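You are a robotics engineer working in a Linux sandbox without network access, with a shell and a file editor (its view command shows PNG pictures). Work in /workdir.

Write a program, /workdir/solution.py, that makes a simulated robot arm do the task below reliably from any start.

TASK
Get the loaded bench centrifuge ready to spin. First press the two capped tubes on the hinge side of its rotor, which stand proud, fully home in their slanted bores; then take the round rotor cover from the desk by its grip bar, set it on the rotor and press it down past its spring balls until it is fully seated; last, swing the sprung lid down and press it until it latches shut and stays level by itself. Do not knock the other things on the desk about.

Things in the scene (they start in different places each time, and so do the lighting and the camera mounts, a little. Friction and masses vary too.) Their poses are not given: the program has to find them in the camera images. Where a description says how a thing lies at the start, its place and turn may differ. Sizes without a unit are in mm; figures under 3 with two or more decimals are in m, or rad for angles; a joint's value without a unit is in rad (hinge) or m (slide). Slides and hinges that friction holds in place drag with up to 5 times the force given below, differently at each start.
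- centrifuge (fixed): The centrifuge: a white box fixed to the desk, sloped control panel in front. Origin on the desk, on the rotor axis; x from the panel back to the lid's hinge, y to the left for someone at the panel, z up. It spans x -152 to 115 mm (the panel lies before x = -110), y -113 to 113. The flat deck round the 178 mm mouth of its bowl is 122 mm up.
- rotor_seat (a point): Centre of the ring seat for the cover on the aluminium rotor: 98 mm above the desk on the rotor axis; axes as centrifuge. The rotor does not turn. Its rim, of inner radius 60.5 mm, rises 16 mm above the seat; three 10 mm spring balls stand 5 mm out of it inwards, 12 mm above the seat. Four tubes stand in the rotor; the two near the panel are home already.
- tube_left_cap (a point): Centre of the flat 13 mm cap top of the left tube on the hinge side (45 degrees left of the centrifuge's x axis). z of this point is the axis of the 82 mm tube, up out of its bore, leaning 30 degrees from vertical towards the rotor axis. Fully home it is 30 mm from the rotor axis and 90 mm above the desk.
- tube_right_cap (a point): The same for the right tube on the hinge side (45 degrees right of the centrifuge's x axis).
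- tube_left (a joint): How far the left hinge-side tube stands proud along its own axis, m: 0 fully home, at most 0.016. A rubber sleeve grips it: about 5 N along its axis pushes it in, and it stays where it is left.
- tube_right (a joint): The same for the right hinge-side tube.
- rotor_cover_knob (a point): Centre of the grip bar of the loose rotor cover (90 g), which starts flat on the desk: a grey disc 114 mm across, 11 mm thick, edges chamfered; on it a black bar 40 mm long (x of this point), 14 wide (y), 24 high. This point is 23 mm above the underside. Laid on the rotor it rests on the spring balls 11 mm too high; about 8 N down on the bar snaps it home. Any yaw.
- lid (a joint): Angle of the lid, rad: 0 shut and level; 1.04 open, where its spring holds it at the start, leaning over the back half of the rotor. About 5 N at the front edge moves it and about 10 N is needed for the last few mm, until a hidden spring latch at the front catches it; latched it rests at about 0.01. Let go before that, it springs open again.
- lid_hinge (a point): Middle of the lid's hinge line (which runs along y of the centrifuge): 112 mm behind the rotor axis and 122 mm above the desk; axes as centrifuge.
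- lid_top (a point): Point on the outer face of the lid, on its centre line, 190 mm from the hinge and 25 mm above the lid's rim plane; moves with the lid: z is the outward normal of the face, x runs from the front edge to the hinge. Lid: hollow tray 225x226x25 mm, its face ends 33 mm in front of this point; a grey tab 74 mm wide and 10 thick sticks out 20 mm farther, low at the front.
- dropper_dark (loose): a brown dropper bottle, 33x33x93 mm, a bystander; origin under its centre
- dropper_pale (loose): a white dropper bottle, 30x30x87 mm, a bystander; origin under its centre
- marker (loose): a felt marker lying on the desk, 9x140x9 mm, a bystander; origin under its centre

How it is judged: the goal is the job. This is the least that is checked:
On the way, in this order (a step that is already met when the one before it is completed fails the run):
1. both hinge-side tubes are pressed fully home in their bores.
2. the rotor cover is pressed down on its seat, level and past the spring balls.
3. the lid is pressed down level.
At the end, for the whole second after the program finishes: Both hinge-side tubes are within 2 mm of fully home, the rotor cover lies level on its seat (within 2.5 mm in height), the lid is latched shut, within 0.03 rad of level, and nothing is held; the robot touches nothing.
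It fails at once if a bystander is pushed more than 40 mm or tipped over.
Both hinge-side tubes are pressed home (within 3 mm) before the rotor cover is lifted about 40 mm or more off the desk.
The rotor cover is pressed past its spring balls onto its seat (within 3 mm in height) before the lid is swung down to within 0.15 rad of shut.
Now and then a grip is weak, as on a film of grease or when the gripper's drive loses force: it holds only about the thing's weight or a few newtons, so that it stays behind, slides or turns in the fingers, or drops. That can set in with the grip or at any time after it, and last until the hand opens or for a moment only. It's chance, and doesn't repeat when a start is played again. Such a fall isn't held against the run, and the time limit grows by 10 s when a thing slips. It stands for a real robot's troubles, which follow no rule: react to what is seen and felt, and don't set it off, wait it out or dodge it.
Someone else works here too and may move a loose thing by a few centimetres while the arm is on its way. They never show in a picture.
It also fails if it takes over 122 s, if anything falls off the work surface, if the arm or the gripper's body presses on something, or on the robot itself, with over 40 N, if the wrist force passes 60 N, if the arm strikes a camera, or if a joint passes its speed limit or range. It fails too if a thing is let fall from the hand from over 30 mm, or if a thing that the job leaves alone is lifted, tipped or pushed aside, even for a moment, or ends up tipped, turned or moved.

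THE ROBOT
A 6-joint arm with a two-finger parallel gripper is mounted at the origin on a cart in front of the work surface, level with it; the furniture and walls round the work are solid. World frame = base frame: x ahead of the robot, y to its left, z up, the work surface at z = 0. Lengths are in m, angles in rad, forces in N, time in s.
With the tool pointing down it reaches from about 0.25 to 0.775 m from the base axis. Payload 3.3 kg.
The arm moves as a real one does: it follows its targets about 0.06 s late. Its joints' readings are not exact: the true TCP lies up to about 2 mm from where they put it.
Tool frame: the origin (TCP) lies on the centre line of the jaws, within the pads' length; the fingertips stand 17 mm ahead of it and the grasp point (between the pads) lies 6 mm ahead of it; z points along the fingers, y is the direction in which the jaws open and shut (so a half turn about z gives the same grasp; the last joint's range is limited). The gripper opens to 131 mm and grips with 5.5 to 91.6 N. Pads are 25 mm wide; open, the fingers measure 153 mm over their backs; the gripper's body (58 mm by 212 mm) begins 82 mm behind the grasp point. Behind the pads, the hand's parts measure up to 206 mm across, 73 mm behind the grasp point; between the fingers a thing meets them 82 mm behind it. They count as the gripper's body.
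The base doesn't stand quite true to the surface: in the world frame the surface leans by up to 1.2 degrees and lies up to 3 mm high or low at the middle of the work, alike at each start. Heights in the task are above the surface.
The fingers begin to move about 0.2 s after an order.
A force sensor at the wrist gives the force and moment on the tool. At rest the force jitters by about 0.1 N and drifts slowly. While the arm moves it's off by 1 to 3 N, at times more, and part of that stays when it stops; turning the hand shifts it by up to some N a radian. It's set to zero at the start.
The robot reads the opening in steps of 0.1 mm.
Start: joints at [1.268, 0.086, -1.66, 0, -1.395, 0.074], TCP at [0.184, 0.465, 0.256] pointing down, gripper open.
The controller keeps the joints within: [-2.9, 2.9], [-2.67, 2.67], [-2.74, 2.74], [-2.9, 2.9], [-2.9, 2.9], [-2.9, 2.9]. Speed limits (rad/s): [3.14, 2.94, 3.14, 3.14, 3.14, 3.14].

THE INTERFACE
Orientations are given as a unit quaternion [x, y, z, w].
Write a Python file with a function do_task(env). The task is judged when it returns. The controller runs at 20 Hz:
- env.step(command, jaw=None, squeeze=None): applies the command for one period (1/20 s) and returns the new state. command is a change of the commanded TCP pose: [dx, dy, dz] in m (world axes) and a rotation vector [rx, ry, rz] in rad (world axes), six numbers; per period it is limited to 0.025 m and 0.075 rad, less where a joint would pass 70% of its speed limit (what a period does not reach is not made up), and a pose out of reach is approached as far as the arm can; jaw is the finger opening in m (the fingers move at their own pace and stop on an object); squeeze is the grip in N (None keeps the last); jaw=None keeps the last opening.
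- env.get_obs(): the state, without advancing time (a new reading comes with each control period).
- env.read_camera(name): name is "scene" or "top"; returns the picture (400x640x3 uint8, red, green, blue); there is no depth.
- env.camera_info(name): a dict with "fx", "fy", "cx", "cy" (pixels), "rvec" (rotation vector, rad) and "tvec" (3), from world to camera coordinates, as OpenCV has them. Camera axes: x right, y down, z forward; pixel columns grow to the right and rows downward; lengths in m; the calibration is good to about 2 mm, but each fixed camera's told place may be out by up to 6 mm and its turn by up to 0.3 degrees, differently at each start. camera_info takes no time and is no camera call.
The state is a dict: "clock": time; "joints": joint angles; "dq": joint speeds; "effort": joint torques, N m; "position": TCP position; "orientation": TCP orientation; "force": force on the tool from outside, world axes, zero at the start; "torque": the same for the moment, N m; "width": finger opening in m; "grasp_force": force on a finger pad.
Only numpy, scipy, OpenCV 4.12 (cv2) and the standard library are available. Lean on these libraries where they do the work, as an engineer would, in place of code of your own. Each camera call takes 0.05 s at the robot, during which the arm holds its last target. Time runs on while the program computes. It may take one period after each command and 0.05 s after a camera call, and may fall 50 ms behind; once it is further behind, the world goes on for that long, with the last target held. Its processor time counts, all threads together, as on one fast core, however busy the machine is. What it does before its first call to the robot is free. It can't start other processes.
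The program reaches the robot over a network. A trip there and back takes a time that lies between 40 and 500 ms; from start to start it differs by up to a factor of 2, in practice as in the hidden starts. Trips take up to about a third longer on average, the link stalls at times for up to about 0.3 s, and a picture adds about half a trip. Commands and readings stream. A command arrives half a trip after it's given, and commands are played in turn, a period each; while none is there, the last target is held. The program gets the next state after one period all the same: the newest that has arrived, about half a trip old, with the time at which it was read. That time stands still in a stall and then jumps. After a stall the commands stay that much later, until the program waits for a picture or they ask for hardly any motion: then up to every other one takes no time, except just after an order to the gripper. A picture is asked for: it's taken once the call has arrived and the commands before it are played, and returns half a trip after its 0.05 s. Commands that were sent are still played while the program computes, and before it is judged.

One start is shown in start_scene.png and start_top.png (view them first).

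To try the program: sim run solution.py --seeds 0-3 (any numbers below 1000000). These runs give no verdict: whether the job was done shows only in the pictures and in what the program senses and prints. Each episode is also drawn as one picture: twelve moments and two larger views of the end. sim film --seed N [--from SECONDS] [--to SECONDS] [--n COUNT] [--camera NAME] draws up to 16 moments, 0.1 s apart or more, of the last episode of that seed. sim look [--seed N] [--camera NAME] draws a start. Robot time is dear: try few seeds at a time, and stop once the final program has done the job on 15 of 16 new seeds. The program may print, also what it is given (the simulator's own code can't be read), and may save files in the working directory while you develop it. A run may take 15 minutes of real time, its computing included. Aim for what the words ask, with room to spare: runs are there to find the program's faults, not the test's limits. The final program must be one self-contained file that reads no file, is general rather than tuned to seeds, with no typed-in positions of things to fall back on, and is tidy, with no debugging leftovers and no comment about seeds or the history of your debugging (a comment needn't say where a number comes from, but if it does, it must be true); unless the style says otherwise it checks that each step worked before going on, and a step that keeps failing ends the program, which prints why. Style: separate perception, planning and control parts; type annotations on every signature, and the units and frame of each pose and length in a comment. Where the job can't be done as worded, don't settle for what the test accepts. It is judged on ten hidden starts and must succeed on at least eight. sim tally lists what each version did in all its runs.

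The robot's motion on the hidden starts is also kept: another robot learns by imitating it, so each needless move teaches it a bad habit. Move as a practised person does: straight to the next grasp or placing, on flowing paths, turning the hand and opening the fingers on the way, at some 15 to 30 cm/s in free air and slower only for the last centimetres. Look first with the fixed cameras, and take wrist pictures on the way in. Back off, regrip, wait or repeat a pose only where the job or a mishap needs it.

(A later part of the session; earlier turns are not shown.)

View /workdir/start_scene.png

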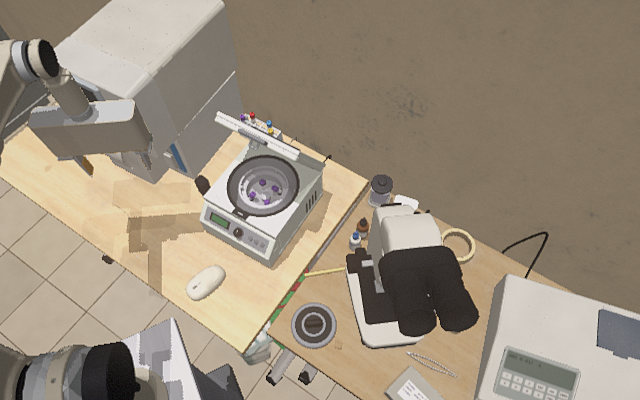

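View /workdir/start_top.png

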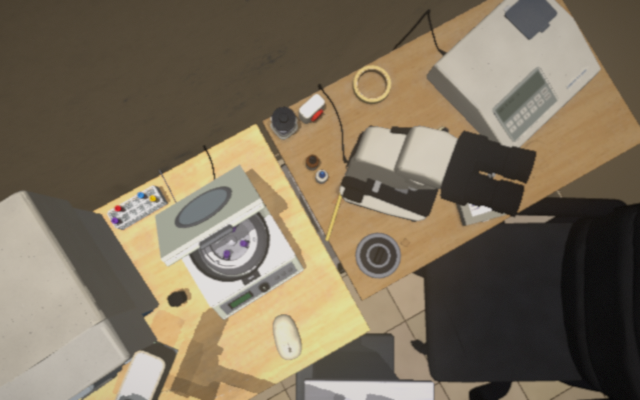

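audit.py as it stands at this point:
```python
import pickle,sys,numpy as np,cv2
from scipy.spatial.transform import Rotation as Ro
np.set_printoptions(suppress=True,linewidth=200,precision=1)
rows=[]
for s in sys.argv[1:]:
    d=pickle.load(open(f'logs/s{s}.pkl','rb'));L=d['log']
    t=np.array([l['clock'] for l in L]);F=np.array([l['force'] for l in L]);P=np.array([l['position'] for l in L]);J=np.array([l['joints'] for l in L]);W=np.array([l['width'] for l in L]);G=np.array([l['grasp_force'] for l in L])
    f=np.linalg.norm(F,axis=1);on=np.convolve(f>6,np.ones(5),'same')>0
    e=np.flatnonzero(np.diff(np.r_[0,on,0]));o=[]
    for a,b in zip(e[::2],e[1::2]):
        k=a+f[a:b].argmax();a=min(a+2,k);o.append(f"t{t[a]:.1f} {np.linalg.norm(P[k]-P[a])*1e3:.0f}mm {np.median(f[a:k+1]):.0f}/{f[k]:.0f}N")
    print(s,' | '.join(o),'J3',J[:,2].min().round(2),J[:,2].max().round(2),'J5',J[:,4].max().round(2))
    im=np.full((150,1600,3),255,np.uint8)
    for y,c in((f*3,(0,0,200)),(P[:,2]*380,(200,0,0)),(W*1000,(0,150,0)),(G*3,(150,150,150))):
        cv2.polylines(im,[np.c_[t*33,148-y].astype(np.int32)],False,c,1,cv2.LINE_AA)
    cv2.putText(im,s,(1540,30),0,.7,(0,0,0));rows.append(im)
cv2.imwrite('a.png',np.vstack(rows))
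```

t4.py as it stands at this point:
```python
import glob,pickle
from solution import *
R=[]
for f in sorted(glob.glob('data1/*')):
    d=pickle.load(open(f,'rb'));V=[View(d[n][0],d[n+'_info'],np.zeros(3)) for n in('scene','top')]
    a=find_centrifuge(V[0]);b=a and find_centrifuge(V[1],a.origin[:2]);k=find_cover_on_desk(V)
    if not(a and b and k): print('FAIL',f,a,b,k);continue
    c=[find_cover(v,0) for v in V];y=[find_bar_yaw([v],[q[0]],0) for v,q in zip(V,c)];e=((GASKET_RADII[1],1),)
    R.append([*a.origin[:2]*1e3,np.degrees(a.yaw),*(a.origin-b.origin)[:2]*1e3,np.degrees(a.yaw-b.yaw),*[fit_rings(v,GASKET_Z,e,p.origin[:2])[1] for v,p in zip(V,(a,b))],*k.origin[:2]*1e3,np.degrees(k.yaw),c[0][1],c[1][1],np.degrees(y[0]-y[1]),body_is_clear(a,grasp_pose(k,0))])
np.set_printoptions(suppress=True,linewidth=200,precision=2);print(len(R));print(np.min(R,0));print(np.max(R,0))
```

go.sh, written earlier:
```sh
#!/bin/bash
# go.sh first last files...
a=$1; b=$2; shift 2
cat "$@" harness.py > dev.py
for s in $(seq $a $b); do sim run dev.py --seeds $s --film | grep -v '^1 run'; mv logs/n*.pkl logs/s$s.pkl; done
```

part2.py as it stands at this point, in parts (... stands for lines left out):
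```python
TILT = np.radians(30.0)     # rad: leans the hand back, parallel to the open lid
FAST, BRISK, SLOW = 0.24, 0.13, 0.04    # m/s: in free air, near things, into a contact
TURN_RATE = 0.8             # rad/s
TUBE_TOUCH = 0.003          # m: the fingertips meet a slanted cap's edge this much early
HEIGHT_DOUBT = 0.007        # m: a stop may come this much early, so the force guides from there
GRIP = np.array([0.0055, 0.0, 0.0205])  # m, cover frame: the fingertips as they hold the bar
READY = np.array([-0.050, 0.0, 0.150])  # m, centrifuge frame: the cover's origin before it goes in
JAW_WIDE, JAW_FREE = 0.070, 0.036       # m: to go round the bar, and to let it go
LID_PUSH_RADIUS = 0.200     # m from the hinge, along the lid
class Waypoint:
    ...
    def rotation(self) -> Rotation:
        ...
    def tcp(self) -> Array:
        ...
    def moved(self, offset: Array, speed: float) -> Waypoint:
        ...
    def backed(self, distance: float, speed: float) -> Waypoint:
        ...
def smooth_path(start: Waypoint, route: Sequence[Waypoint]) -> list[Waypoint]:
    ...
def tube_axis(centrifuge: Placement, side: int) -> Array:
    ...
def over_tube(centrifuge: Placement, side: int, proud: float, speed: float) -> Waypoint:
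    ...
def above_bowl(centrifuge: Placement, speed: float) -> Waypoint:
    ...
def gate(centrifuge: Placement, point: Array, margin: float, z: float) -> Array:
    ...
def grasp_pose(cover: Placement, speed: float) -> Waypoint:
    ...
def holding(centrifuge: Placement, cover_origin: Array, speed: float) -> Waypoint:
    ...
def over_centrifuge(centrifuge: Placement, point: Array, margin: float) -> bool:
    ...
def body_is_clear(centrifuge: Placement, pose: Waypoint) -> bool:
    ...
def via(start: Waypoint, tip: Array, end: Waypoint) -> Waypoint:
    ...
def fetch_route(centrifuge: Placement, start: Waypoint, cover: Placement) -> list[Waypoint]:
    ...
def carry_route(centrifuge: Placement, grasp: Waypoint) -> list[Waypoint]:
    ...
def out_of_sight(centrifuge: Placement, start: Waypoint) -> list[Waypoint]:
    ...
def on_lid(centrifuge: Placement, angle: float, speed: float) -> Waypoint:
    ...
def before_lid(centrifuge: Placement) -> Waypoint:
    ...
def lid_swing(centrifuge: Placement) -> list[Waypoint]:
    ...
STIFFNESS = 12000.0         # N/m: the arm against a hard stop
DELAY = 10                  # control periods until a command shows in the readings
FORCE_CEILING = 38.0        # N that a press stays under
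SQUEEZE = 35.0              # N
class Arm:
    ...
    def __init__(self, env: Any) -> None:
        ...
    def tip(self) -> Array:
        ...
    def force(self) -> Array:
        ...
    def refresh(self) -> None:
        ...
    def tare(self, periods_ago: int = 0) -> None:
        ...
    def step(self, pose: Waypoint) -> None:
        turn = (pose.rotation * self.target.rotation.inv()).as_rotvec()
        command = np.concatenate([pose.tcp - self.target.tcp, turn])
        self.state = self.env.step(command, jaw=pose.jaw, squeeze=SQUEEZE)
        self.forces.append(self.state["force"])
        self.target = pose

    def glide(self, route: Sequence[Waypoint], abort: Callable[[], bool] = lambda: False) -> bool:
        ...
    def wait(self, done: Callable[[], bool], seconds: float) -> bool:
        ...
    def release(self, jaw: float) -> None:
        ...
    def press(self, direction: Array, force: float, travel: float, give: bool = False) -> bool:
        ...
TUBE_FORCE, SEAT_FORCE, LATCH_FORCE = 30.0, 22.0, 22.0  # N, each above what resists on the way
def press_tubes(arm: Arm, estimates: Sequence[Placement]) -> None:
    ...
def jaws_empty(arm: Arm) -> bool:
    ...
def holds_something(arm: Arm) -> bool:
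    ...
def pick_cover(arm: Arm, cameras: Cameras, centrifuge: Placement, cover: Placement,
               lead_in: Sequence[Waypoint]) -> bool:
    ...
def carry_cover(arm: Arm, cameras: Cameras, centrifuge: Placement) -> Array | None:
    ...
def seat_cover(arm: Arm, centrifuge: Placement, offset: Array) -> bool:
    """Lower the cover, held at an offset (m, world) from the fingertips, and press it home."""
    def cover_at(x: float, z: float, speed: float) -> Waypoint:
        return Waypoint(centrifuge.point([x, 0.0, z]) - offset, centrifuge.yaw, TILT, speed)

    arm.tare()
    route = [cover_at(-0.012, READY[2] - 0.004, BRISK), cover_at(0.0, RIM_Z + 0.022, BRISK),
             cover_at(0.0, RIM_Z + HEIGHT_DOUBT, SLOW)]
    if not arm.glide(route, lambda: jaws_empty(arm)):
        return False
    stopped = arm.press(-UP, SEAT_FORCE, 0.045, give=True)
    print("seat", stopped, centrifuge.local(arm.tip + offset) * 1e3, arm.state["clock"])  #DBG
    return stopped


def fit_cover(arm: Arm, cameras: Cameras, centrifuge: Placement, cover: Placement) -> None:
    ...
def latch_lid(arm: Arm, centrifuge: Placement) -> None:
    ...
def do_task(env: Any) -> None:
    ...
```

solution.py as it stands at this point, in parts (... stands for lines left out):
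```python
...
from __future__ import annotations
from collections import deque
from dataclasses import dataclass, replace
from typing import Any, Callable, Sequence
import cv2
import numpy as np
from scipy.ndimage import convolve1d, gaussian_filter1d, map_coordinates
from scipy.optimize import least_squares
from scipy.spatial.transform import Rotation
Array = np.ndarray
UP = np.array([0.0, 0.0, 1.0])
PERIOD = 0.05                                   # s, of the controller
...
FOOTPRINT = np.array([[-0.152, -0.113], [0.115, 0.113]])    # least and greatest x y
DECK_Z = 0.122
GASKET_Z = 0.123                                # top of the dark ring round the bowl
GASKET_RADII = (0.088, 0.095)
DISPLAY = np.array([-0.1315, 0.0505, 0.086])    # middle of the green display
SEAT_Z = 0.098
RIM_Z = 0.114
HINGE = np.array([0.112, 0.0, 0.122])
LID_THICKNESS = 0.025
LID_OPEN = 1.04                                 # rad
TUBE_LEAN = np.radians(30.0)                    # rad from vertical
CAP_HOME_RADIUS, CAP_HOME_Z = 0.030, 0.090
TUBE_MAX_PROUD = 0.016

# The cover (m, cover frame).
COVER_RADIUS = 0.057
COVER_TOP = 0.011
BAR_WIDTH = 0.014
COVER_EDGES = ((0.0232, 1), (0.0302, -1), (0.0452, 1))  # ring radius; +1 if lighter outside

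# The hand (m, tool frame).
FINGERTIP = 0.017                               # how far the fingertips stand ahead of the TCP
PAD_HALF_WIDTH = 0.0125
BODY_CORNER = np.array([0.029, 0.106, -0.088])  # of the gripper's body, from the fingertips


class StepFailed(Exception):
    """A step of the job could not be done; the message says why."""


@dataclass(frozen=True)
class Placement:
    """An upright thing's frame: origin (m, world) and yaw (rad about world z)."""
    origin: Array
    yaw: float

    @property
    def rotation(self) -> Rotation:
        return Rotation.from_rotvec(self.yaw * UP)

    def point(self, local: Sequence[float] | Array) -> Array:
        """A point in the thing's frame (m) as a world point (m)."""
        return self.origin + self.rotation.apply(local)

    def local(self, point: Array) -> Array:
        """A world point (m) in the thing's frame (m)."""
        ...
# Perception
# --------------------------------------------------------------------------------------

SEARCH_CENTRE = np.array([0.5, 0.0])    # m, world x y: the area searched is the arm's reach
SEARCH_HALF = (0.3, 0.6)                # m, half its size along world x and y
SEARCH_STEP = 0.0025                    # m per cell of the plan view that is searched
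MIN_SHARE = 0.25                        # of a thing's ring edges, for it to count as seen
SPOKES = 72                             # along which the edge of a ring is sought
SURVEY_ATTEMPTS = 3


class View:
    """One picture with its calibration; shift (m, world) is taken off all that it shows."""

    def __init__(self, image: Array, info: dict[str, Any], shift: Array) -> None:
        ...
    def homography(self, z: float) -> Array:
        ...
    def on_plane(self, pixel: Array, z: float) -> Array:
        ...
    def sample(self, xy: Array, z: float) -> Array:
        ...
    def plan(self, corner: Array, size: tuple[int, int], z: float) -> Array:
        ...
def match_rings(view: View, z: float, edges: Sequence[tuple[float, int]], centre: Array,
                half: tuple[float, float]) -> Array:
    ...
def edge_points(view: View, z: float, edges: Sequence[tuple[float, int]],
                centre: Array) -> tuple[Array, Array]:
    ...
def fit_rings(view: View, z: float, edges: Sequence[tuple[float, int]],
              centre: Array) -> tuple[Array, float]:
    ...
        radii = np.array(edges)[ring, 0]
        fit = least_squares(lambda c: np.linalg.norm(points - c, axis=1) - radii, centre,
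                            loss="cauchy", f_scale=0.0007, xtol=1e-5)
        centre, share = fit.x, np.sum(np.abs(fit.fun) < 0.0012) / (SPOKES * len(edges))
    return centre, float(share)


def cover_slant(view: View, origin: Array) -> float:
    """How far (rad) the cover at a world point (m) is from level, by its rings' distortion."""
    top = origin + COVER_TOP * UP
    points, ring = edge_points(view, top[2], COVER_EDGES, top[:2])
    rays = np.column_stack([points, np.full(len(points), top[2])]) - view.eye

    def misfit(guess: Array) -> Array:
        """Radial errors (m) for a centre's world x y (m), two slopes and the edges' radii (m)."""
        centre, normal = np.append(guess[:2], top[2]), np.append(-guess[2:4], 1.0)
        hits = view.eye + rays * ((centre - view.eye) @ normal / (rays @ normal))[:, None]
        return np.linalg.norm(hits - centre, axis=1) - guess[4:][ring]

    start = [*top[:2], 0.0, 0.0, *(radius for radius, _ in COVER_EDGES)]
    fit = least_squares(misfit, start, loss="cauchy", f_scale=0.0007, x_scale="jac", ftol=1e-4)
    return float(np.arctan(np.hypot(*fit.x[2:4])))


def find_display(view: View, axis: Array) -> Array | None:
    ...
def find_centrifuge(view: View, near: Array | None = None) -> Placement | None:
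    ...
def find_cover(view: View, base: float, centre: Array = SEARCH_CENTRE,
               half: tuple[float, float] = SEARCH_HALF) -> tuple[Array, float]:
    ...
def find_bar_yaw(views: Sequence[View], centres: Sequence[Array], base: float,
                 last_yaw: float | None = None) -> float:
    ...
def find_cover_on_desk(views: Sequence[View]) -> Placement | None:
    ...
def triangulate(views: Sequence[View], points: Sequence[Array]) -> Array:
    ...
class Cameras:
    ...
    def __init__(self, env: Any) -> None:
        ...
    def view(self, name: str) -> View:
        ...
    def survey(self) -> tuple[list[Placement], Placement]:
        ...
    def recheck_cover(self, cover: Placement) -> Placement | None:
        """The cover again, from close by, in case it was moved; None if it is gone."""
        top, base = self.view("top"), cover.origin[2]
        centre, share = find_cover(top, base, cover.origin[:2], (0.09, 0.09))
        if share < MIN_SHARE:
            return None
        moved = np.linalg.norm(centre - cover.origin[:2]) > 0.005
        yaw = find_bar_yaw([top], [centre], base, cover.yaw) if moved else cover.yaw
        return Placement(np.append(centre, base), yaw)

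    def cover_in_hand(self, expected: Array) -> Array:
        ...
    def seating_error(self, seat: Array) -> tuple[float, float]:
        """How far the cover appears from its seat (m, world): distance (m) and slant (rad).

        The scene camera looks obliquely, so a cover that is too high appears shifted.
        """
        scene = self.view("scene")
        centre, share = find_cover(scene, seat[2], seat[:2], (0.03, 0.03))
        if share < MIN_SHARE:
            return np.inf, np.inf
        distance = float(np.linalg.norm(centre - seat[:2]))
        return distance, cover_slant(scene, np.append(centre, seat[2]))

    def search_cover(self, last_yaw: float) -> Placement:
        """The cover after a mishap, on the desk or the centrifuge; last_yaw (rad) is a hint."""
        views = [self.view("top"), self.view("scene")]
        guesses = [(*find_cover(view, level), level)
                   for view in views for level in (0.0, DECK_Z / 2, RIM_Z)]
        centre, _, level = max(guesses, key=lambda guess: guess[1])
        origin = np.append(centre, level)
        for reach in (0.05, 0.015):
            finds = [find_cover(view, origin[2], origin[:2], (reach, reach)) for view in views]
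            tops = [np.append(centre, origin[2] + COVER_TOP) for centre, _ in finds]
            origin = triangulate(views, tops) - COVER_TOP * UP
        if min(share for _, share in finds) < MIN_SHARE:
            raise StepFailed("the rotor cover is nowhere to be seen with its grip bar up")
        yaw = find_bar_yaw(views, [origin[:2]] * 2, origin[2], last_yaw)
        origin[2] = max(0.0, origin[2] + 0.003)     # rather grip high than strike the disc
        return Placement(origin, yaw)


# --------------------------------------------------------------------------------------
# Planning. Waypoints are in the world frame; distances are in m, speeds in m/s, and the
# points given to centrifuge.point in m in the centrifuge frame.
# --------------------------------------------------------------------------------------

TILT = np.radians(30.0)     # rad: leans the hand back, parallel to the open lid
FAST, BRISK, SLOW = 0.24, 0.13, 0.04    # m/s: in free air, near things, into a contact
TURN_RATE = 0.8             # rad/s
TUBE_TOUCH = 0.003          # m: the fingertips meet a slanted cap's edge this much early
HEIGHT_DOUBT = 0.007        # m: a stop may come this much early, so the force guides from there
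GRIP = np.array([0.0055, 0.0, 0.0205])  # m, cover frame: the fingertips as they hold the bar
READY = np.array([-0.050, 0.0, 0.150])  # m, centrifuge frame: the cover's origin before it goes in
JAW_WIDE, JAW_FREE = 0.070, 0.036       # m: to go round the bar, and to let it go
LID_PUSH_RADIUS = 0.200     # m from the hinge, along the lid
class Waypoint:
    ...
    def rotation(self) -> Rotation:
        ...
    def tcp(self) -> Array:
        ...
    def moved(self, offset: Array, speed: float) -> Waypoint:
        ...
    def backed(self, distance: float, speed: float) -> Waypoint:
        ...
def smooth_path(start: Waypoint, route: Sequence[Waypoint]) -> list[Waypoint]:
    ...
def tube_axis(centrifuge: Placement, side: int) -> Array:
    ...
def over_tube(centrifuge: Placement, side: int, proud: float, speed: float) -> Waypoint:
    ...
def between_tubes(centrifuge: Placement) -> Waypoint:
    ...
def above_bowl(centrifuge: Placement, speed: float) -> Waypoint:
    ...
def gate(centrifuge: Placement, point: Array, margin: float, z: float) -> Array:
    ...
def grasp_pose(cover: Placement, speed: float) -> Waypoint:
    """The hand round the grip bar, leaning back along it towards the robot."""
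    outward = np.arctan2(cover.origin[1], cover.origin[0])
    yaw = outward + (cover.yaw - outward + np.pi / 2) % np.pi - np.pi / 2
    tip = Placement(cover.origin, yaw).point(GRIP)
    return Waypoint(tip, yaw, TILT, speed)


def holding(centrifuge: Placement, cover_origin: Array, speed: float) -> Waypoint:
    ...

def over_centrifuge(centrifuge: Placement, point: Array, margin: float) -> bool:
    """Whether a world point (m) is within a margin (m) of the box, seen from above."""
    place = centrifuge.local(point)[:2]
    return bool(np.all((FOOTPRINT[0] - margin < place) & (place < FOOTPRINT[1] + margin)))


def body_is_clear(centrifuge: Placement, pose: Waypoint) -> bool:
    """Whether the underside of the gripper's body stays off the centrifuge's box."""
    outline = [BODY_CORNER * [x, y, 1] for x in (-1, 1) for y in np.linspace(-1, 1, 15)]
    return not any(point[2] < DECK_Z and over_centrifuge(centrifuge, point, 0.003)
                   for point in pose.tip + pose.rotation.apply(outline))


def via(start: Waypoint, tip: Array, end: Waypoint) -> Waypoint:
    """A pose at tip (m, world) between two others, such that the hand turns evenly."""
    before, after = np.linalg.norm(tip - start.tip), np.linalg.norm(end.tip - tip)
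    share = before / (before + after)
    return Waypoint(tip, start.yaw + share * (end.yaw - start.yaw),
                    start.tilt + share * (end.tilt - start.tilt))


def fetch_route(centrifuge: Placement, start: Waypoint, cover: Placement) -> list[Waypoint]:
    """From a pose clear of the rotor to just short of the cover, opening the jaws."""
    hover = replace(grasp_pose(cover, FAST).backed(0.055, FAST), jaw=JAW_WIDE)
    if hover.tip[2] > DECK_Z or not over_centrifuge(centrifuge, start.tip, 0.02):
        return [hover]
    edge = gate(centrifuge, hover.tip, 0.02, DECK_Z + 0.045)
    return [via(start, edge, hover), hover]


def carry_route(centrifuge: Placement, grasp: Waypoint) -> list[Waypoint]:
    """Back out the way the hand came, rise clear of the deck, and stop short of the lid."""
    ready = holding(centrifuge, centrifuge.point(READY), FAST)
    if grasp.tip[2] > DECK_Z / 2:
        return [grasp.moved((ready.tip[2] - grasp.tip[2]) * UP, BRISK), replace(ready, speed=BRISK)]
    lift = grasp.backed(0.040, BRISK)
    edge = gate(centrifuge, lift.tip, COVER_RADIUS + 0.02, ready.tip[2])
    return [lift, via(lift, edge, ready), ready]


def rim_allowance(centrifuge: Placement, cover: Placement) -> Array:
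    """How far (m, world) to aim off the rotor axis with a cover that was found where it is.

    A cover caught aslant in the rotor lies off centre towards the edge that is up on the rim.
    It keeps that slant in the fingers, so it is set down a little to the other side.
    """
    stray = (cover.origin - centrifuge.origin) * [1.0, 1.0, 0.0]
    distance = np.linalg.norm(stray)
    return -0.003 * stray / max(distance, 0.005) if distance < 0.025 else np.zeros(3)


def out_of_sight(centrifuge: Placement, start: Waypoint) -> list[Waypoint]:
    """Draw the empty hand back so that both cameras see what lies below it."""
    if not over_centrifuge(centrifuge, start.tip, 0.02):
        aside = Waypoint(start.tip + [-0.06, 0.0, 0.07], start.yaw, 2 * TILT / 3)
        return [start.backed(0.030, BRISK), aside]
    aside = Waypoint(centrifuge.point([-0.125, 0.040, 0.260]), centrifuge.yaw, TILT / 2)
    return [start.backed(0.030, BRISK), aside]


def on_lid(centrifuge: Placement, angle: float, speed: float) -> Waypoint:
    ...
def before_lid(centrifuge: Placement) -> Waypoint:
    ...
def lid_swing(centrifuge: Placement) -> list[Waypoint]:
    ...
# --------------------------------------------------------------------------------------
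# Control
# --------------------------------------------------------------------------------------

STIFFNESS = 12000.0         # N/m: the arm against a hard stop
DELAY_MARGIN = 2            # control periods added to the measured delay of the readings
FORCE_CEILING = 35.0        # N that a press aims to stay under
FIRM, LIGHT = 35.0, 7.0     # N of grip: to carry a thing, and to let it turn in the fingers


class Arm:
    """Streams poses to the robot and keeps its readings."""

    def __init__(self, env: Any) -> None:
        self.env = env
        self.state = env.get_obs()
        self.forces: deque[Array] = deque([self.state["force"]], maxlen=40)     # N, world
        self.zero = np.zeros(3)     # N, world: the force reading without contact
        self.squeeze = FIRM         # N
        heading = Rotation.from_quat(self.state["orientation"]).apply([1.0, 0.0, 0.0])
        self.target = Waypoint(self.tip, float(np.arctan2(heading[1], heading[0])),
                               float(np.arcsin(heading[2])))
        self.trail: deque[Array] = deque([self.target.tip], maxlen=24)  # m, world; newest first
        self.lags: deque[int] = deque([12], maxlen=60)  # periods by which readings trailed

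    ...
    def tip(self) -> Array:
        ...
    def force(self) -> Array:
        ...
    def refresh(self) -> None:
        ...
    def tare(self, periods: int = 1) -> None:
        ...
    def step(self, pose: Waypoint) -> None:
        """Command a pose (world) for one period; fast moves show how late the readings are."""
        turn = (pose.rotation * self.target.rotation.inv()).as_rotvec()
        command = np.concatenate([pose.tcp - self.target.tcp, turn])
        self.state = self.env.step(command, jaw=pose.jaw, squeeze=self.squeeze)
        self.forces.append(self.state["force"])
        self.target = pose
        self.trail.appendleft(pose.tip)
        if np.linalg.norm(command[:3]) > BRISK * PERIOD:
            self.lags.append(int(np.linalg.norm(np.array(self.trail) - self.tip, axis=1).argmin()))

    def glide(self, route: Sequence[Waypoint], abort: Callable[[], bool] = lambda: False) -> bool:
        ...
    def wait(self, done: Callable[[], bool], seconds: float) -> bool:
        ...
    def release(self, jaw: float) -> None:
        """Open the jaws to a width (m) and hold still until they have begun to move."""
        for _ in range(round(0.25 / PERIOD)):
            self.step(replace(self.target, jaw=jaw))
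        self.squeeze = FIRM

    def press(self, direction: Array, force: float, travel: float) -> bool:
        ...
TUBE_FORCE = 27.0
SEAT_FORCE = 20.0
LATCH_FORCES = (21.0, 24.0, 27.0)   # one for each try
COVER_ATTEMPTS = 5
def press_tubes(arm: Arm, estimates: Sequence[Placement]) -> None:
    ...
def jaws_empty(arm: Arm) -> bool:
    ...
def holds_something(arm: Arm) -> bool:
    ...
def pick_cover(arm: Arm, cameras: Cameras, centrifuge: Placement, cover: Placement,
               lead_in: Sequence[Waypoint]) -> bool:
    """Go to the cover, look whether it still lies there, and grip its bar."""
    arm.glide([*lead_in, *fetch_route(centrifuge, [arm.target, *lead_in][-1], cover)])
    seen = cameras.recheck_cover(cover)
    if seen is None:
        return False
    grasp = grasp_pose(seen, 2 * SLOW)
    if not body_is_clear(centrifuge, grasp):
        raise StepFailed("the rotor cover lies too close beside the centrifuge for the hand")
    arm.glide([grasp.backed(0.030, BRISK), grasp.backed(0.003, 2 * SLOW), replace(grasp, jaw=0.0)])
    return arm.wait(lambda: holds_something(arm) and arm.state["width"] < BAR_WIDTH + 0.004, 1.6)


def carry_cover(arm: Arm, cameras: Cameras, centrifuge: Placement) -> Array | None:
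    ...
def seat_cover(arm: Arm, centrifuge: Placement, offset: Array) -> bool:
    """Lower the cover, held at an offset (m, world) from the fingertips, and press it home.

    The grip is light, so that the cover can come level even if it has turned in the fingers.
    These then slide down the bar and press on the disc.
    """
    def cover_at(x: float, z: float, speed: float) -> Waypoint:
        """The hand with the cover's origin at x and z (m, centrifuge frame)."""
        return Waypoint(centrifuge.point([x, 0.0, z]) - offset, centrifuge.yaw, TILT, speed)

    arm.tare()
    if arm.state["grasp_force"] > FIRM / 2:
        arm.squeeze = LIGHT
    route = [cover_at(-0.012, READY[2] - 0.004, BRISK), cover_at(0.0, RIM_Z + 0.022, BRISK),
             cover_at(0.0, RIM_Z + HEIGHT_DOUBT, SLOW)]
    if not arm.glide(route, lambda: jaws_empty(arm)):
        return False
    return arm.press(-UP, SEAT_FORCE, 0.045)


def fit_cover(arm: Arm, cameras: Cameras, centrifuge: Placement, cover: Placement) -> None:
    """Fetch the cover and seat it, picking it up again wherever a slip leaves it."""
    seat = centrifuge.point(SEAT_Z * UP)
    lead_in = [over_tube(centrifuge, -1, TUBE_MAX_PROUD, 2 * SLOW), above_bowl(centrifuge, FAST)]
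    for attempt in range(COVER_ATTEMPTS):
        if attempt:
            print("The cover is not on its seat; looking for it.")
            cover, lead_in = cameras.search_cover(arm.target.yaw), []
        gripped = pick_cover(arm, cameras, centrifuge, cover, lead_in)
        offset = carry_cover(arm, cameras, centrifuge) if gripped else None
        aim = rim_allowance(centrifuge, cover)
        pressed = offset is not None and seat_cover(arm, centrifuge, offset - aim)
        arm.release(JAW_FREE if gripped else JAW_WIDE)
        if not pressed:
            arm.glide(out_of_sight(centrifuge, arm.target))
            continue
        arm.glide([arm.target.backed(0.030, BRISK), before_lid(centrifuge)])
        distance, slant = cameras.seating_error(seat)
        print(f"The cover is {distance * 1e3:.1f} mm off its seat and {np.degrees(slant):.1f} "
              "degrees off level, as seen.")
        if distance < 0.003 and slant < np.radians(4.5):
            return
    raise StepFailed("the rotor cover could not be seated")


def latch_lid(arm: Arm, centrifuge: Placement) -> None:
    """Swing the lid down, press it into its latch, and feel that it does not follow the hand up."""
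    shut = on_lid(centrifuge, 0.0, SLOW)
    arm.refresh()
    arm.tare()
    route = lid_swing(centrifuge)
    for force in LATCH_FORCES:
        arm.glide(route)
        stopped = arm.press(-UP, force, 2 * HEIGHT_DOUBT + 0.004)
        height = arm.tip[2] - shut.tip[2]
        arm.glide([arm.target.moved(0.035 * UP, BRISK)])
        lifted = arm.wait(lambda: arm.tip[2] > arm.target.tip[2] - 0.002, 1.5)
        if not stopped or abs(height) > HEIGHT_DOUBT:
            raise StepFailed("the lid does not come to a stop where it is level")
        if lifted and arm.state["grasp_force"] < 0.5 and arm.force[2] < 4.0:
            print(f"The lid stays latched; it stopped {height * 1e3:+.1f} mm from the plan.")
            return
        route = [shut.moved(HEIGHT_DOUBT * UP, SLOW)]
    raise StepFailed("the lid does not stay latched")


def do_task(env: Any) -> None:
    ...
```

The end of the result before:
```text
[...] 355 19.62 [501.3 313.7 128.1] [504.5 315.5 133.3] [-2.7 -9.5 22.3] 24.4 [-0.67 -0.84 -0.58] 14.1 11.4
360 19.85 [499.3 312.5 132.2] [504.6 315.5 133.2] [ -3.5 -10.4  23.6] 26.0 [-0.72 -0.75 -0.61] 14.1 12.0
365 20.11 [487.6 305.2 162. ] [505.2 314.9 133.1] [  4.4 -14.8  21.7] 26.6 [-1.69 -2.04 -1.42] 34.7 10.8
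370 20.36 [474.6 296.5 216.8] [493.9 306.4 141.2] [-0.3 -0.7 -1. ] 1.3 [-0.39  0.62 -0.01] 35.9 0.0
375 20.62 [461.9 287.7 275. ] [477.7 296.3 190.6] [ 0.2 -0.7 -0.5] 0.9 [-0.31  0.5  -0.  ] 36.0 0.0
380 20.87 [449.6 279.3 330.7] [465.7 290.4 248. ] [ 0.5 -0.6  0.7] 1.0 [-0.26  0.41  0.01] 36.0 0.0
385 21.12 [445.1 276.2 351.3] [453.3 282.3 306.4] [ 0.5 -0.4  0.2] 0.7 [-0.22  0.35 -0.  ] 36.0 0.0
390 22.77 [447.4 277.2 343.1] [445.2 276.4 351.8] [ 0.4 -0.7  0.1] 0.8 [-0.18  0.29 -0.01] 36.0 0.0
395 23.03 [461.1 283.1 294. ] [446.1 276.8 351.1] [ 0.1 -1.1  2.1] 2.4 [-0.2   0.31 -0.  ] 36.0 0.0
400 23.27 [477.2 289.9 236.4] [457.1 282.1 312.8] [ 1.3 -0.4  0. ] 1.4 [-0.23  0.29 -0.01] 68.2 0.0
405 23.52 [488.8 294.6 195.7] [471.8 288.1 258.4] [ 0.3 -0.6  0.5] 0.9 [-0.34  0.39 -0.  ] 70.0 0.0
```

```bash
cd /workdir; python3 - <<'E'
s=open('solution.py').read()
def rep(a,b):
    global s
    assert s.count(a)==1,a
    s=s.replace(a,b)
def between(a,b,new):
    global s
    i=s.index(a);j=s.index(b,i);s=s[:i]+new+s[j:]
rep('''FIRM, LIGHT = 35.0, 7.0     # N of grip: to carry a thing, and to let it turn in the fingers
''','''SQUEEZE = 45.0              # N: firm enough to keep the cover level through the spring balls
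''')
rep('squeeze=self.squeeze','squeeze=SQUEEZE')
rep('''        self.squeeze = FIRM         # N
''','')
rep('''        self.squeeze = FIRM
''','')
rep('''press it home.

    The grip is light, so that the cover can come level even if it has turned in the fingers.
    These then slide down the bar and press on the disc.
    """
''','''press it home."""
''')
rep('''    if arm.state["grasp_force"] > FIRM / 2:
        arm.squeeze = LIGHT
''','')
between('def rim_allowance','def out_of_sight','')
rep('''        aim = rim_allowance(centrifuge, cover)
''','');rep('offset - aim','offset')
rep('''    """An upright thing's frame: origin (m, world) and yaw (rad about world z)."""
    origin: Array
    yaw: float
''','''    """An upright thing's frame: origin (m, world) and yaw (rad about world z).

    slope is the thing's rise per metre of world x and y, if it does not lie quite level.
    """
    origin: Array
    yaw: float
    slope: tuple[float, float] = (0.0, 0.0)
''')
rep('''def cover_slant(view: View, origin: Array) -> float:
    """How far (rad) the cover at a world point (m) is from level, by its rings' distortion."""''','''def cover_slope(view: View, origin: Array) -> tuple[float, float]:
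    """Rise along world x and y of the cover at a world point (m), from an oblique view."""''')
rep('return float(np.arctan(np.hypot(*fit.x[2:4])))','return float(fit.x[2]), float(fit.x[3])')
rep('''        distance = float(np.linalg.norm(centre - seat[:2]))
        return distance, cover_slant(scene, np.append(centre, seat[2]))
''','''        slope = cover_slope(scene, np.append(centre, seat[2]))
        return float(np.linalg.norm(centre - seat[:2])), float(np.arctan(np.hypot(*slope)))
''')
rep('''        return Placement(np.append(centre, base), yaw)
''','''        return Placement(np.append(centre, base), yaw, cover.slope)
''')
rep('''        origin[2] = max(0.0, origin[2] + 0.003)     # rather grip high than strike the disc
        return Placement(origin, yaw)
''','''        slope = cover_slope(views[1], origin)
        origin[2] = max(0.0, origin[2] + 0.003)     # rather grip high than strike the disc
        return Placement(origin, yaw, slope if np.hypot(*slope) > np.tan(LEVEL) else (0.0, 0.0))
''')
rep('SPOKES = 72 ','LEVEL = np.radians(4.5)                 # rad: the most by which a level cover appears aslant\nSPOKES = 72 ')
rep('slant < np.radians(4.5)','slant < LEVEL')
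rep('''    """The hand round the grip bar, leaning back along it towards the robot."""''','''    """The hand round the grip bar, leaning back along it towards the robot.

    A cover that lies aslant is gripped with that much more lean, so that it is carried level.
    """''')
rep('''    tip = Placement(cover.origin, yaw).point(GRIP)
    return Waypoint(tip, yaw, TILT, speed)
''','''    rise = np.dot(cover.slope, [np.cos(yaw), np.sin(yaw)])
    pitch = float(np.clip(np.arctan(rise), *PITCH_RANGE))
    grip = Rotation.from_euler("ZY", [yaw, -pitch]).apply(GRIP - COVER_TOP * UP)
    return Waypoint(cover.origin + COVER_TOP * UP + grip, yaw, TILT + pitch, speed)
''')
rep('FAST, BRISK, SLOW =','PITCH_RANGE = np.radians([-8.0, 15.0])  # rad added to TILT for which the lid leaves room\nFAST, BRISK, SLOW =')
open('solution.py','w').write(s)
E
sed -i '/^_ra=/,$d' pitch.py; cat >> pitch.py <<'E'
_s=Cameras.search_cover
def _s2(self,y):
    k=_s(self,y);print('found',k.origin.round(3),np.degrees(k.slope).round(1));return k
Cameras.search_cover=_s2
E
for c in "4 -18" "8 -9" "301 -14" "6 22"; do set -- $c; sed "s/PITCH)/$2)/" pitch.py > d1.py; echo PITCH $2; ./go.sh $1 $1 solution.py d1.py | grep -vE 'drawn|printed'; python3 audit.py $1; done
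```

```text
PITCH -18
seed 4: ran (36.83 s, 0.14 s of it while the program computed)
  peaks (forces smoothed over 0.04 s; joint_speed as a share of its limit): {'wrist_N': 23.4, 'joint_speed': 0.46}
    offset [ -0.18091978   4.50730021 -21.72124241]
    The cover is 9.7 mm off its seat and 11.9 degrees off level, as seen.
    The cover is not on its seat; looking for it.
    found [0.511 0.308 0.109] [10.4  6.4]
    offset [ -6.53239341   3.05756413 -21.27201993]
    The cover is 1.1 mm off its seat and 2.6 degrees off level, as seen.
4 t4.2 0mm 10/10N | t5.3 0mm 7/7N | t15.9 6mm 11/22N | t25.3 0mm 25/25N | t31.5 0mm 8/8N | t32.0 2mm 14/22N | t34.3 0mm 6/6N J3 -2.3 -1.66 J5 -0.19
PITCH -9
seed 8: ran (34.9 s, 0.13 s of it while the program computed)
  peaks (forces smoothed over 0.04 s; joint_speed as a share of its limit): {'wrist_N': 25.59, 'joint_speed': 0.43}; upsets: ['rotor_cover was moved 16 mm at 7.0 s']
    offset [ -3.9289671   -2.77514941 -20.84580641]
    The cover is 8.0 mm off its seat and 8.8 degrees off level, as seen.
    The cover is not on its seat; looking for it.
    found [0.494 0.325 0.107] [8.3 3.4]
    offset [ -4.58248233  -2.18951071 -21.8955652 ]
    The cover is 0.4 mm off its seat and 1.5 degrees off level, as seen.
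8 t3.7 2mm 11/12N | t4.8 3mm 12/13N | t7.2 40mm 7/7N | t11.2 0mm 9/9N | t15.4 1mm 6/7N | t16.1 2mm 14/19N | t23.1 1mm 6/9N | t29.0 0mm 7/7N | t29.7 5mm 13/24N J3 -2.34 -1.66 J5 -0.27
PITCH -14
seed 301: ran (32.67 s, 0.15 s of it while the program computed)
  peaks (forces smoothed over 0.04 s; joint_speed as a share of its limit): {'wrist_N': 24.03, 'joint_speed': 0.7}; upsets: ['rotor_cover was moved 23 mm at 6.5 s']
    offset [ -3.10122067  -2.37718863 -21.74640032]
    The cover is 9.1 mm off its seat and 13.0 degrees off level, as seen.
    The cover is not on its seat; looking for it.
    found [0.532 0.299 0.112] [10.6  8.3]
    offset [ -6.49708462  -1.28320848 -22.15771162]
    The cover is 0.7 mm off its seat and 2.7 degrees off level, as seen.
301 t3.7 3mm 11/12N | t4.7 9mm 13/13N | t14.8 8mm 18/24N | t27.6 8mm 8/24N J3 -2.23 -1.64 J5 -0.42
PITCH 22
seed 6: stopped at 23.40 s: the arm or the gripper's body pressed on something with over 40 N (gripper body/arm wrist3 on lid_c1) (23.4 s, 0.25 s of it while the program computed)
  peaks (forces smoothed over 0.04 s; joint_speed as a share of its limit): {'wrist_N': 43.31, 'joint_speed': 0.7}
    offset [-12.95314858  -0.75790455 -18.61584787]
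    The cover is 6.4 mm off its seat and 6.9 degrees off level, as seen.
    The cover is not on its seat; looking for it.
    found [0.469 0.342 0.112] [-5.1 -4.3]
    The cover is not on its seat; looking for it.
    found [0.469 0.342 0.112] [-5.  -4.3]
6 t3.5 0mm 15/15N | t4.5 6mm 10/11N | t6.8 0mm 6/6N | t8.1 0mm 6/6N | t9.0 0mm 8/8N | t10.8 0mm 6/6N | t15.3 15mm 23/35N J3 -2.66 -1.66 J5 -0.39
mv: cannot stat 'logs/n*.pkl': No such file or directory
```

```bash
cd /workdir; sim film --seed 6 --from 5 --to 23.4 --n 16 --camera scene; python3 - <<'E'
import pickle,numpy as np
from scipy.spatial.transform import Rotation as R
np.set_printoptions(suppress=True,precision=2,linewidth=200)
L=pickle.load(open('logs/s301.pkl','rb'))['log']
for j,l in enumerate(L):
    if np.abs(l['dq']).max()>1.8: print(j,round(l['clock'],2),l['position'],l['joints'],l['dq'])
E
```

```text
picture: /workdir/pics/part_3_6.png
363 21.05 [0.48 0.28 0.26] [ 0.74 -0.15 -2.02 -0.34 -0.83  0.69] [ 0.37 -0.   -0.82 -1.27  1.01  1.84]
364 21.1 [0.48 0.28 0.25] [ 0.76 -0.15 -2.06 -0.41 -0.78  0.79] [ 0.37  0.06 -0.79 -1.46  0.94  2.04]
365 21.15 [0.48 0.28 0.24] [ 0.77 -0.14 -2.1  -0.49 -0.73  0.89] [ 0.35  0.15 -0.73 -1.63  0.83  2.15]
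366 21.21 [0.48 0.29 0.22] [ 0.79 -0.13 -2.14 -0.58 -0.69  1.02] [ 0.3   0.25 -0.63 -1.69  0.65  2.19]
367 21.25 [0.49 0.29 0.22] [ 0.8  -0.12 -2.17 -0.65 -0.67  1.11] [ 0.26  0.29 -0.55 -1.68  0.52  2.1 ]
414 24.04 [0.51 0.29 0.18] [ 0.75 -0.03 -2.17 -0.74 -0.54  1.13] [-0.2  -0.34 -0.    1.37  0.04 -1.92]
415 24.09 [0.51 0.29 0.18] [ 0.74 -0.05 -2.17 -0.67 -0.54  1.03] [-0.24 -0.32  0.    1.52  0.03 -2.1 ]
416 24.12 [0.51 0.29 0.18] [ 0.74 -0.06 -2.17 -0.63 -0.54  0.98] [-0.25 -0.31  0.02  1.55 -0.   -2.15]
417 24.18 [0.5  0.29 0.18] [ 0.72 -0.07 -2.17 -0.54 -0.54  0.85] [-0.27 -0.27  0.06  1.56 -0.01 -2.19]
418 24.24 [0.5  0.28 0.19] [ 0.7  -0.09 -2.17 -0.43 -0.54  0.7 ] [-0.28 -0.22  0.12  1.49 -0.23 -2.14]
419 24.29 [0.49 0.28 0.19] [ 0.69 -0.1  -2.16 -0.36 -0.56  0.6 ] [-0.28 -0.18  0.14  1.37 -0.3  -1.97]
```

View /workdir/pics/part_3_6.png

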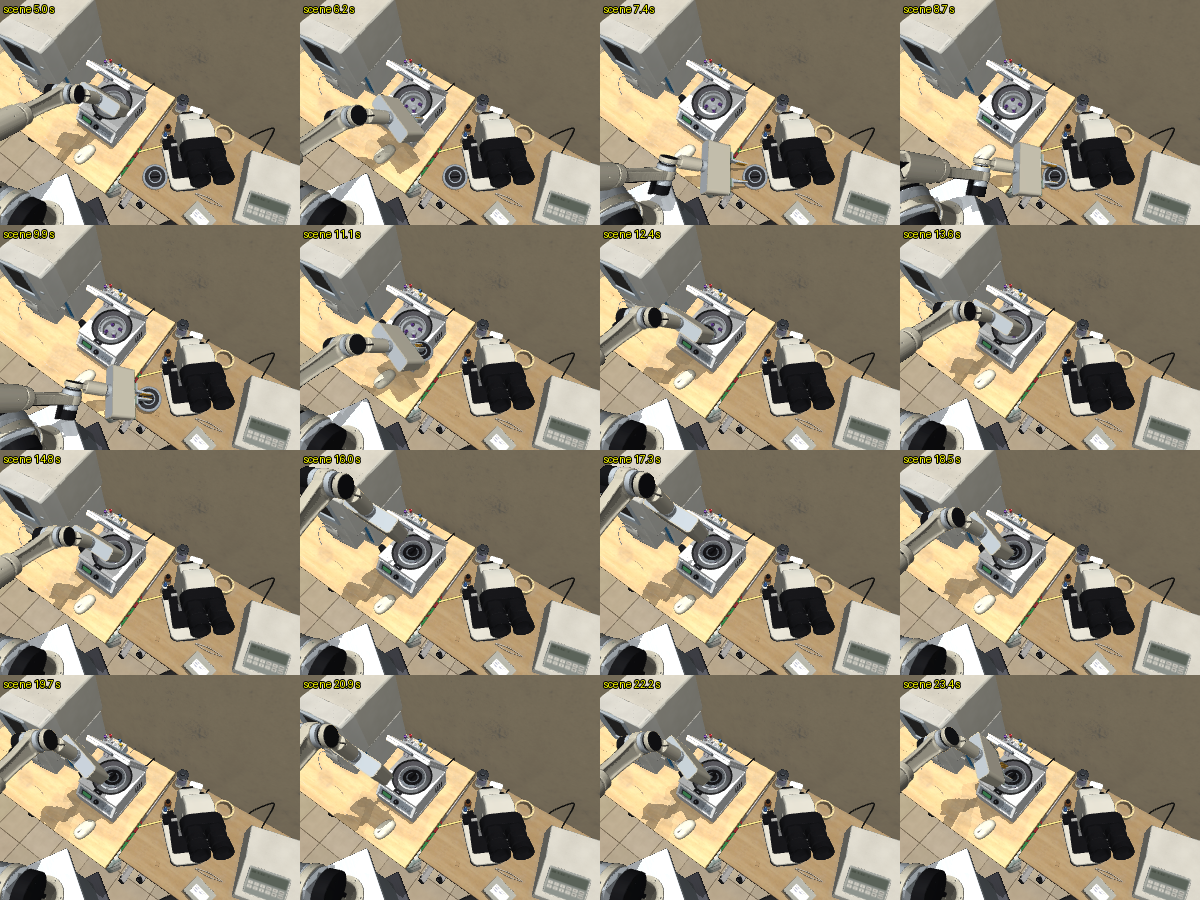

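```bash
cd /workdir; python3 - <<'E'
s=open('solution.py').read()
def rep(a,b):
    global s
    assert s.count(a)==1,a
    s=s.replace(a,b)
def between(a,b,new):
    global s
    i=s.index(a);j=s.index(b,i);s=s[:i]+new+s[j:]
rep('[-8.0, 15.0]','[-6.0, 13.0]')
rep('''LID_THICKNESS = 0.025
''','''LID_THICKNESS = 0.025
LID_LENGTH = 0.243                              # from the hinge to the end of the tab
LID_HOOK = 0.028                                # allowance for the latch hook under the lid
''')
between('BODY_CORNER =','\n\nclass StepFailed','''BODY_HALF = (0.029, 0.106)                      # half the gripper's body along x and y
BODY_Z = (-0.088, -0.175)                       # where it begins and ends, from the fingertips
''')
between('def body_is_clear','def via','''def body_is_clear(centrifuge: Placement, pose: Waypoint) -> bool:
    """Whether the gripper's body stays off the centrifuge's box and its open lid."""
    grid = np.meshgrid(np.array([-1, 1]) * BODY_HALF[0], np.linspace(-1, 1, 15) * BODY_HALF[1],
                       np.linspace(*BODY_Z, 5))
    points = pose.tip + pose.rotation.apply(np.reshape(grid, (3, -1)).T)
    on_box = any(point[2] < DECK_Z and over_centrifuge(centrifuge, point, 0.003)
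                 for point in points)
    x, y, z = Rotation.from_euler("y", -LID_OPEN).apply(centrifuge.local(points) - HINGE).T
    on_lid = (x > -LID_LENGTH) & (np.abs(y) < FOOTPRINT[1, 1]) & (z > -LID_HOOK)
    return not (on_box or on_lid.any())


def squared_in_bowl(centrifuge: Placement, cover: Placement) -> Placement:
    """A cover in the bowl is taken to lie square to the centrifuge, as the hand brought it.

    Its bar hardly shows in the shade there, and the lid leaves no room to turn the hand.
    """
    in_bowl = np.linalg.norm(centrifuge.local(cover.origin)[:2]) < GASKET_RADII[0]
    return replace(cover, yaw=centrifuge.yaw) if in_bowl else cover


'''.replace('on_lid','at_lid').replace('on_box','at_box'))
between('    arm.glide([*lead_in, *fetch_route','    arm.glide([grasp.backed(0.030','''    def checked_grasp(found: Placement) -> Waypoint:
        pose = grasp_pose(squared_in_bowl(centrifuge, found), 2 * SLOW)
        if not body_is_clear(centrifuge, pose):
            raise StepFailed("the centrifuge leaves no room for the hand where the cover lies")
        return pose

    start = lead_in[-1] if lead_in else arm.target
    arm.glide([*lead_in, *fetch_route(centrifuge, start, checked_grasp(cover))])
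    seen = cameras.recheck_cover(cover)
    if seen is None:
        return False
    arm.refresh()
    arm.catch_up()
    grasp = checked_grasp(seen)
''')
rep('''start: Waypoint, cover: Placement) -> list[Waypoint]:
    """From a pose clear of the rotor to just short of the cover, opening the jaws."""
    hover = replace(grasp_pose(cover, FAST).backed''','''start: Waypoint, grasp: Waypoint) -> list[Waypoint]:
    """From a pose clear of the rotor to just short of a grasp, opening the jaws."""
    hover = replace(grasp.backed''')
rep('''    def tare(''','''    def catch_up(self) -> None:
        """At rest in free air, make up any motion that the controller's limits have cut off."""
        shift = self.target.tcp - self.state["position"]
        measured = Rotation.from_quat(self.state["orientation"])
        turn = (self.target.rotation * measured.inv()).as_rotvec()
        if np.linalg.norm(shift) > 0.008 or np.linalg.norm(turn) > 0.04:
            for _ in range(10):
                self.state = self.env.step(np.concatenate([shift, turn]) / 10)

    def tare(''')
rep('''    arm.tare()
    route = [cover_at''','''    arm.tare()
    arm.catch_up()
    route = [cover_at''')
rep('''    arm.tare()
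    route = lid_swing''','''    arm.tare()
    arm.catch_up()
    route = lid_swing''')
open('solution.py','w').write(s)
E
python3 - <<'E'
import pickle,glob
from solution import *
c=Placement(np.array([.5,.32,0]),.5)
for x in(-.05,-.008,0,.008,.03):
    print(x,[body_is_clear(c,grasp_pose(Placement(c.point([x,0,.11]),.5,tuple(np.tan(np.radians(p))*np.array([np.cos(.5),np.sin(.5)]))),0)) for p in(-10,0,13)],body_is_clear(c,grasp_pose(Placement(c.point([x,0,.11]),1.2),0)))
# gap between the commanded and the read pose right after a picture
for f in ['logs/s%s.pkl'%k for k in(1,2,3,4,5,8,14,15,206,209)]:
    d=pickle.load(open(f,'rb'));L=d['log'];print(f,[round(1e3*np.linalg.norm(L[0]['position']+L[p[4]-1]['cum']-p[3]['position']),1).item() for p in d['pics'] if p[4]])
E
python3 t4.py; sed -i 's/^COVER_ATTEMPTS.*//' /dev/null
for c in "301 -14" "5 16"; do set -- $c; sed "s/PITCH)/$2)/" pitch.py > d1.py; echo PITCH $2; ./go.sh $1 $1 solution.py d1.py | grep -vE 'drawn|printed'; python3 audit.py $1; done;  sed "s/PITCH)/22)/" pitch.py > d1.py; ./go.sh 6 6 solution.py d1.py
```

```text
-0.05 [True, True, True] True
-0.008 [True, True, True] False
0 [True, True, True] False
0.008 [True, True, True] False
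0.03 [False, True, True] False
logs/s1.pkl [0.6, 0.8, 1.4]
logs/s2.pkl [0.9, 0.8, 0.9, 0.4, 0.3, 0.4]
logs/s3.pkl [1.8, 1.2, 1.3, 0.3, 0.5, 1.3, 3.6, 2.0]
logs/s4.pkl [0.9, 1.2, 1.2, 0.4, 0.5, 0.9, 1.1, 1.0]
logs/s5.pkl [1.2, 2.4, 0.3, 1.8, 1.0, 2.7, 1.4, 1.7, 3.6, 1.1]
logs/s8.pkl [1.1, 0.6, 1.3, 0.3, 0.4, 1.7, 1.5, 1.1]
logs/s14.pkl [1.1, 1.7, 0.6, 4.0, 1.4, 1.2]
logs/s15.pkl [1.2, 1.4, 1.0]
logs/s206.pkl [1.3, 1.2, 0.8]
logs/s209.pkl [1.1, 1.1, 0.9]
39
[446.3  281.49  22.82 -10.34 -19.24  -1.04   0.43   0.46 451.93 -99.07 -29.     0.81   0.94  -5.     1.  ]
[532.94 352.49  37.28  11.71  15.41   2.88   0.94   0.56 516.48   5.92  38.     0.98   1.     8.     1.  ]
PITCH -14
seed 301: ran (33.28 s, 0.08 s of it while the program computed)
  peaks (forces smoothed over 0.04 s; joint_speed as a share of its limit): {'wrist_N': 24.79, 'joint_speed': 0.47}; upsets: ['rotor_cover was moved 23 mm at 6.5 s']
    offset [ -3.22151667  -2.44693972 -21.70453324]
    The cover is 9.6 mm off its seat and 12.8 degrees off level, as seen.
    The cover is not on its seat; looking for it.
    found [0.531 0.299 0.113] [9.8 8.1]
    offset [ -5.31347285  -3.73210354 -20.53506533]
    The cover is 1.7 mm off its seat and 1.5 degrees off level, as seen.
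301 t3.6 2mm 11/12N | t4.6 9mm 13/13N | t14.9 7mm 18/25N | t23.6 0mm 10/10N | t23.9 0mm 6/6N | t27.5 2mm 10/11N | t28.5 0mm 6/6N | t28.9 3mm 12/24N J3 -2.31 -1.64 J5 -0.18
PITCH 16
seed 5: ran (32.33 s, 0.13 s of it while the program computed)
  peaks (forces smoothed over 0.04 s; joint_speed as a share of its limit): {'wrist_N': 27.57, 'joint_speed': 0.7}
    offset [ -9.51815344  -0.11727356 -11.01629382]
    The cover is 9.3 mm off its seat and 12.3 degrees off level, as seen.
    The cover is not on its seat; looking for it.
    found [0.479 0.35  0.11 ] [-10.7   6.9]
    offset [ -4.80657896   2.1122923  -22.8270826 ]
    The cover is 0.4 mm off its seat and 1.0 degrees off level, as seen.
5 t3.6 0mm 13/13N | t4.5 0mm 15/15N | t14.7 2mm 24/28N | t20.9 0mm 11/11N | t25.2 2mm 8/9N | t26.1 0mm 6/6N | t26.8 6mm 12/30N J3 -2.6 -1.65 J5 -0.34
seed 6: stopped at 13.33 s: the force at the wrist passed 60 N (13.33 s, 0.05 s of it while the program computed)
  peaks (forces smoothed over 0.04 s; joint_speed as a share of its limit): {'wrist_N': 60.1, 'joint_speed': 0.7}
  printed:
    offset [-19.17441722  -2.16614134 -18.61056795]
seed 6 drawn, picture: /workdir/pics/film_109_6.png
sed: couldn't edit /dev/null: not a regular file
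mv: cannot stat 'logs/n*.pkl': No such file or directory
```

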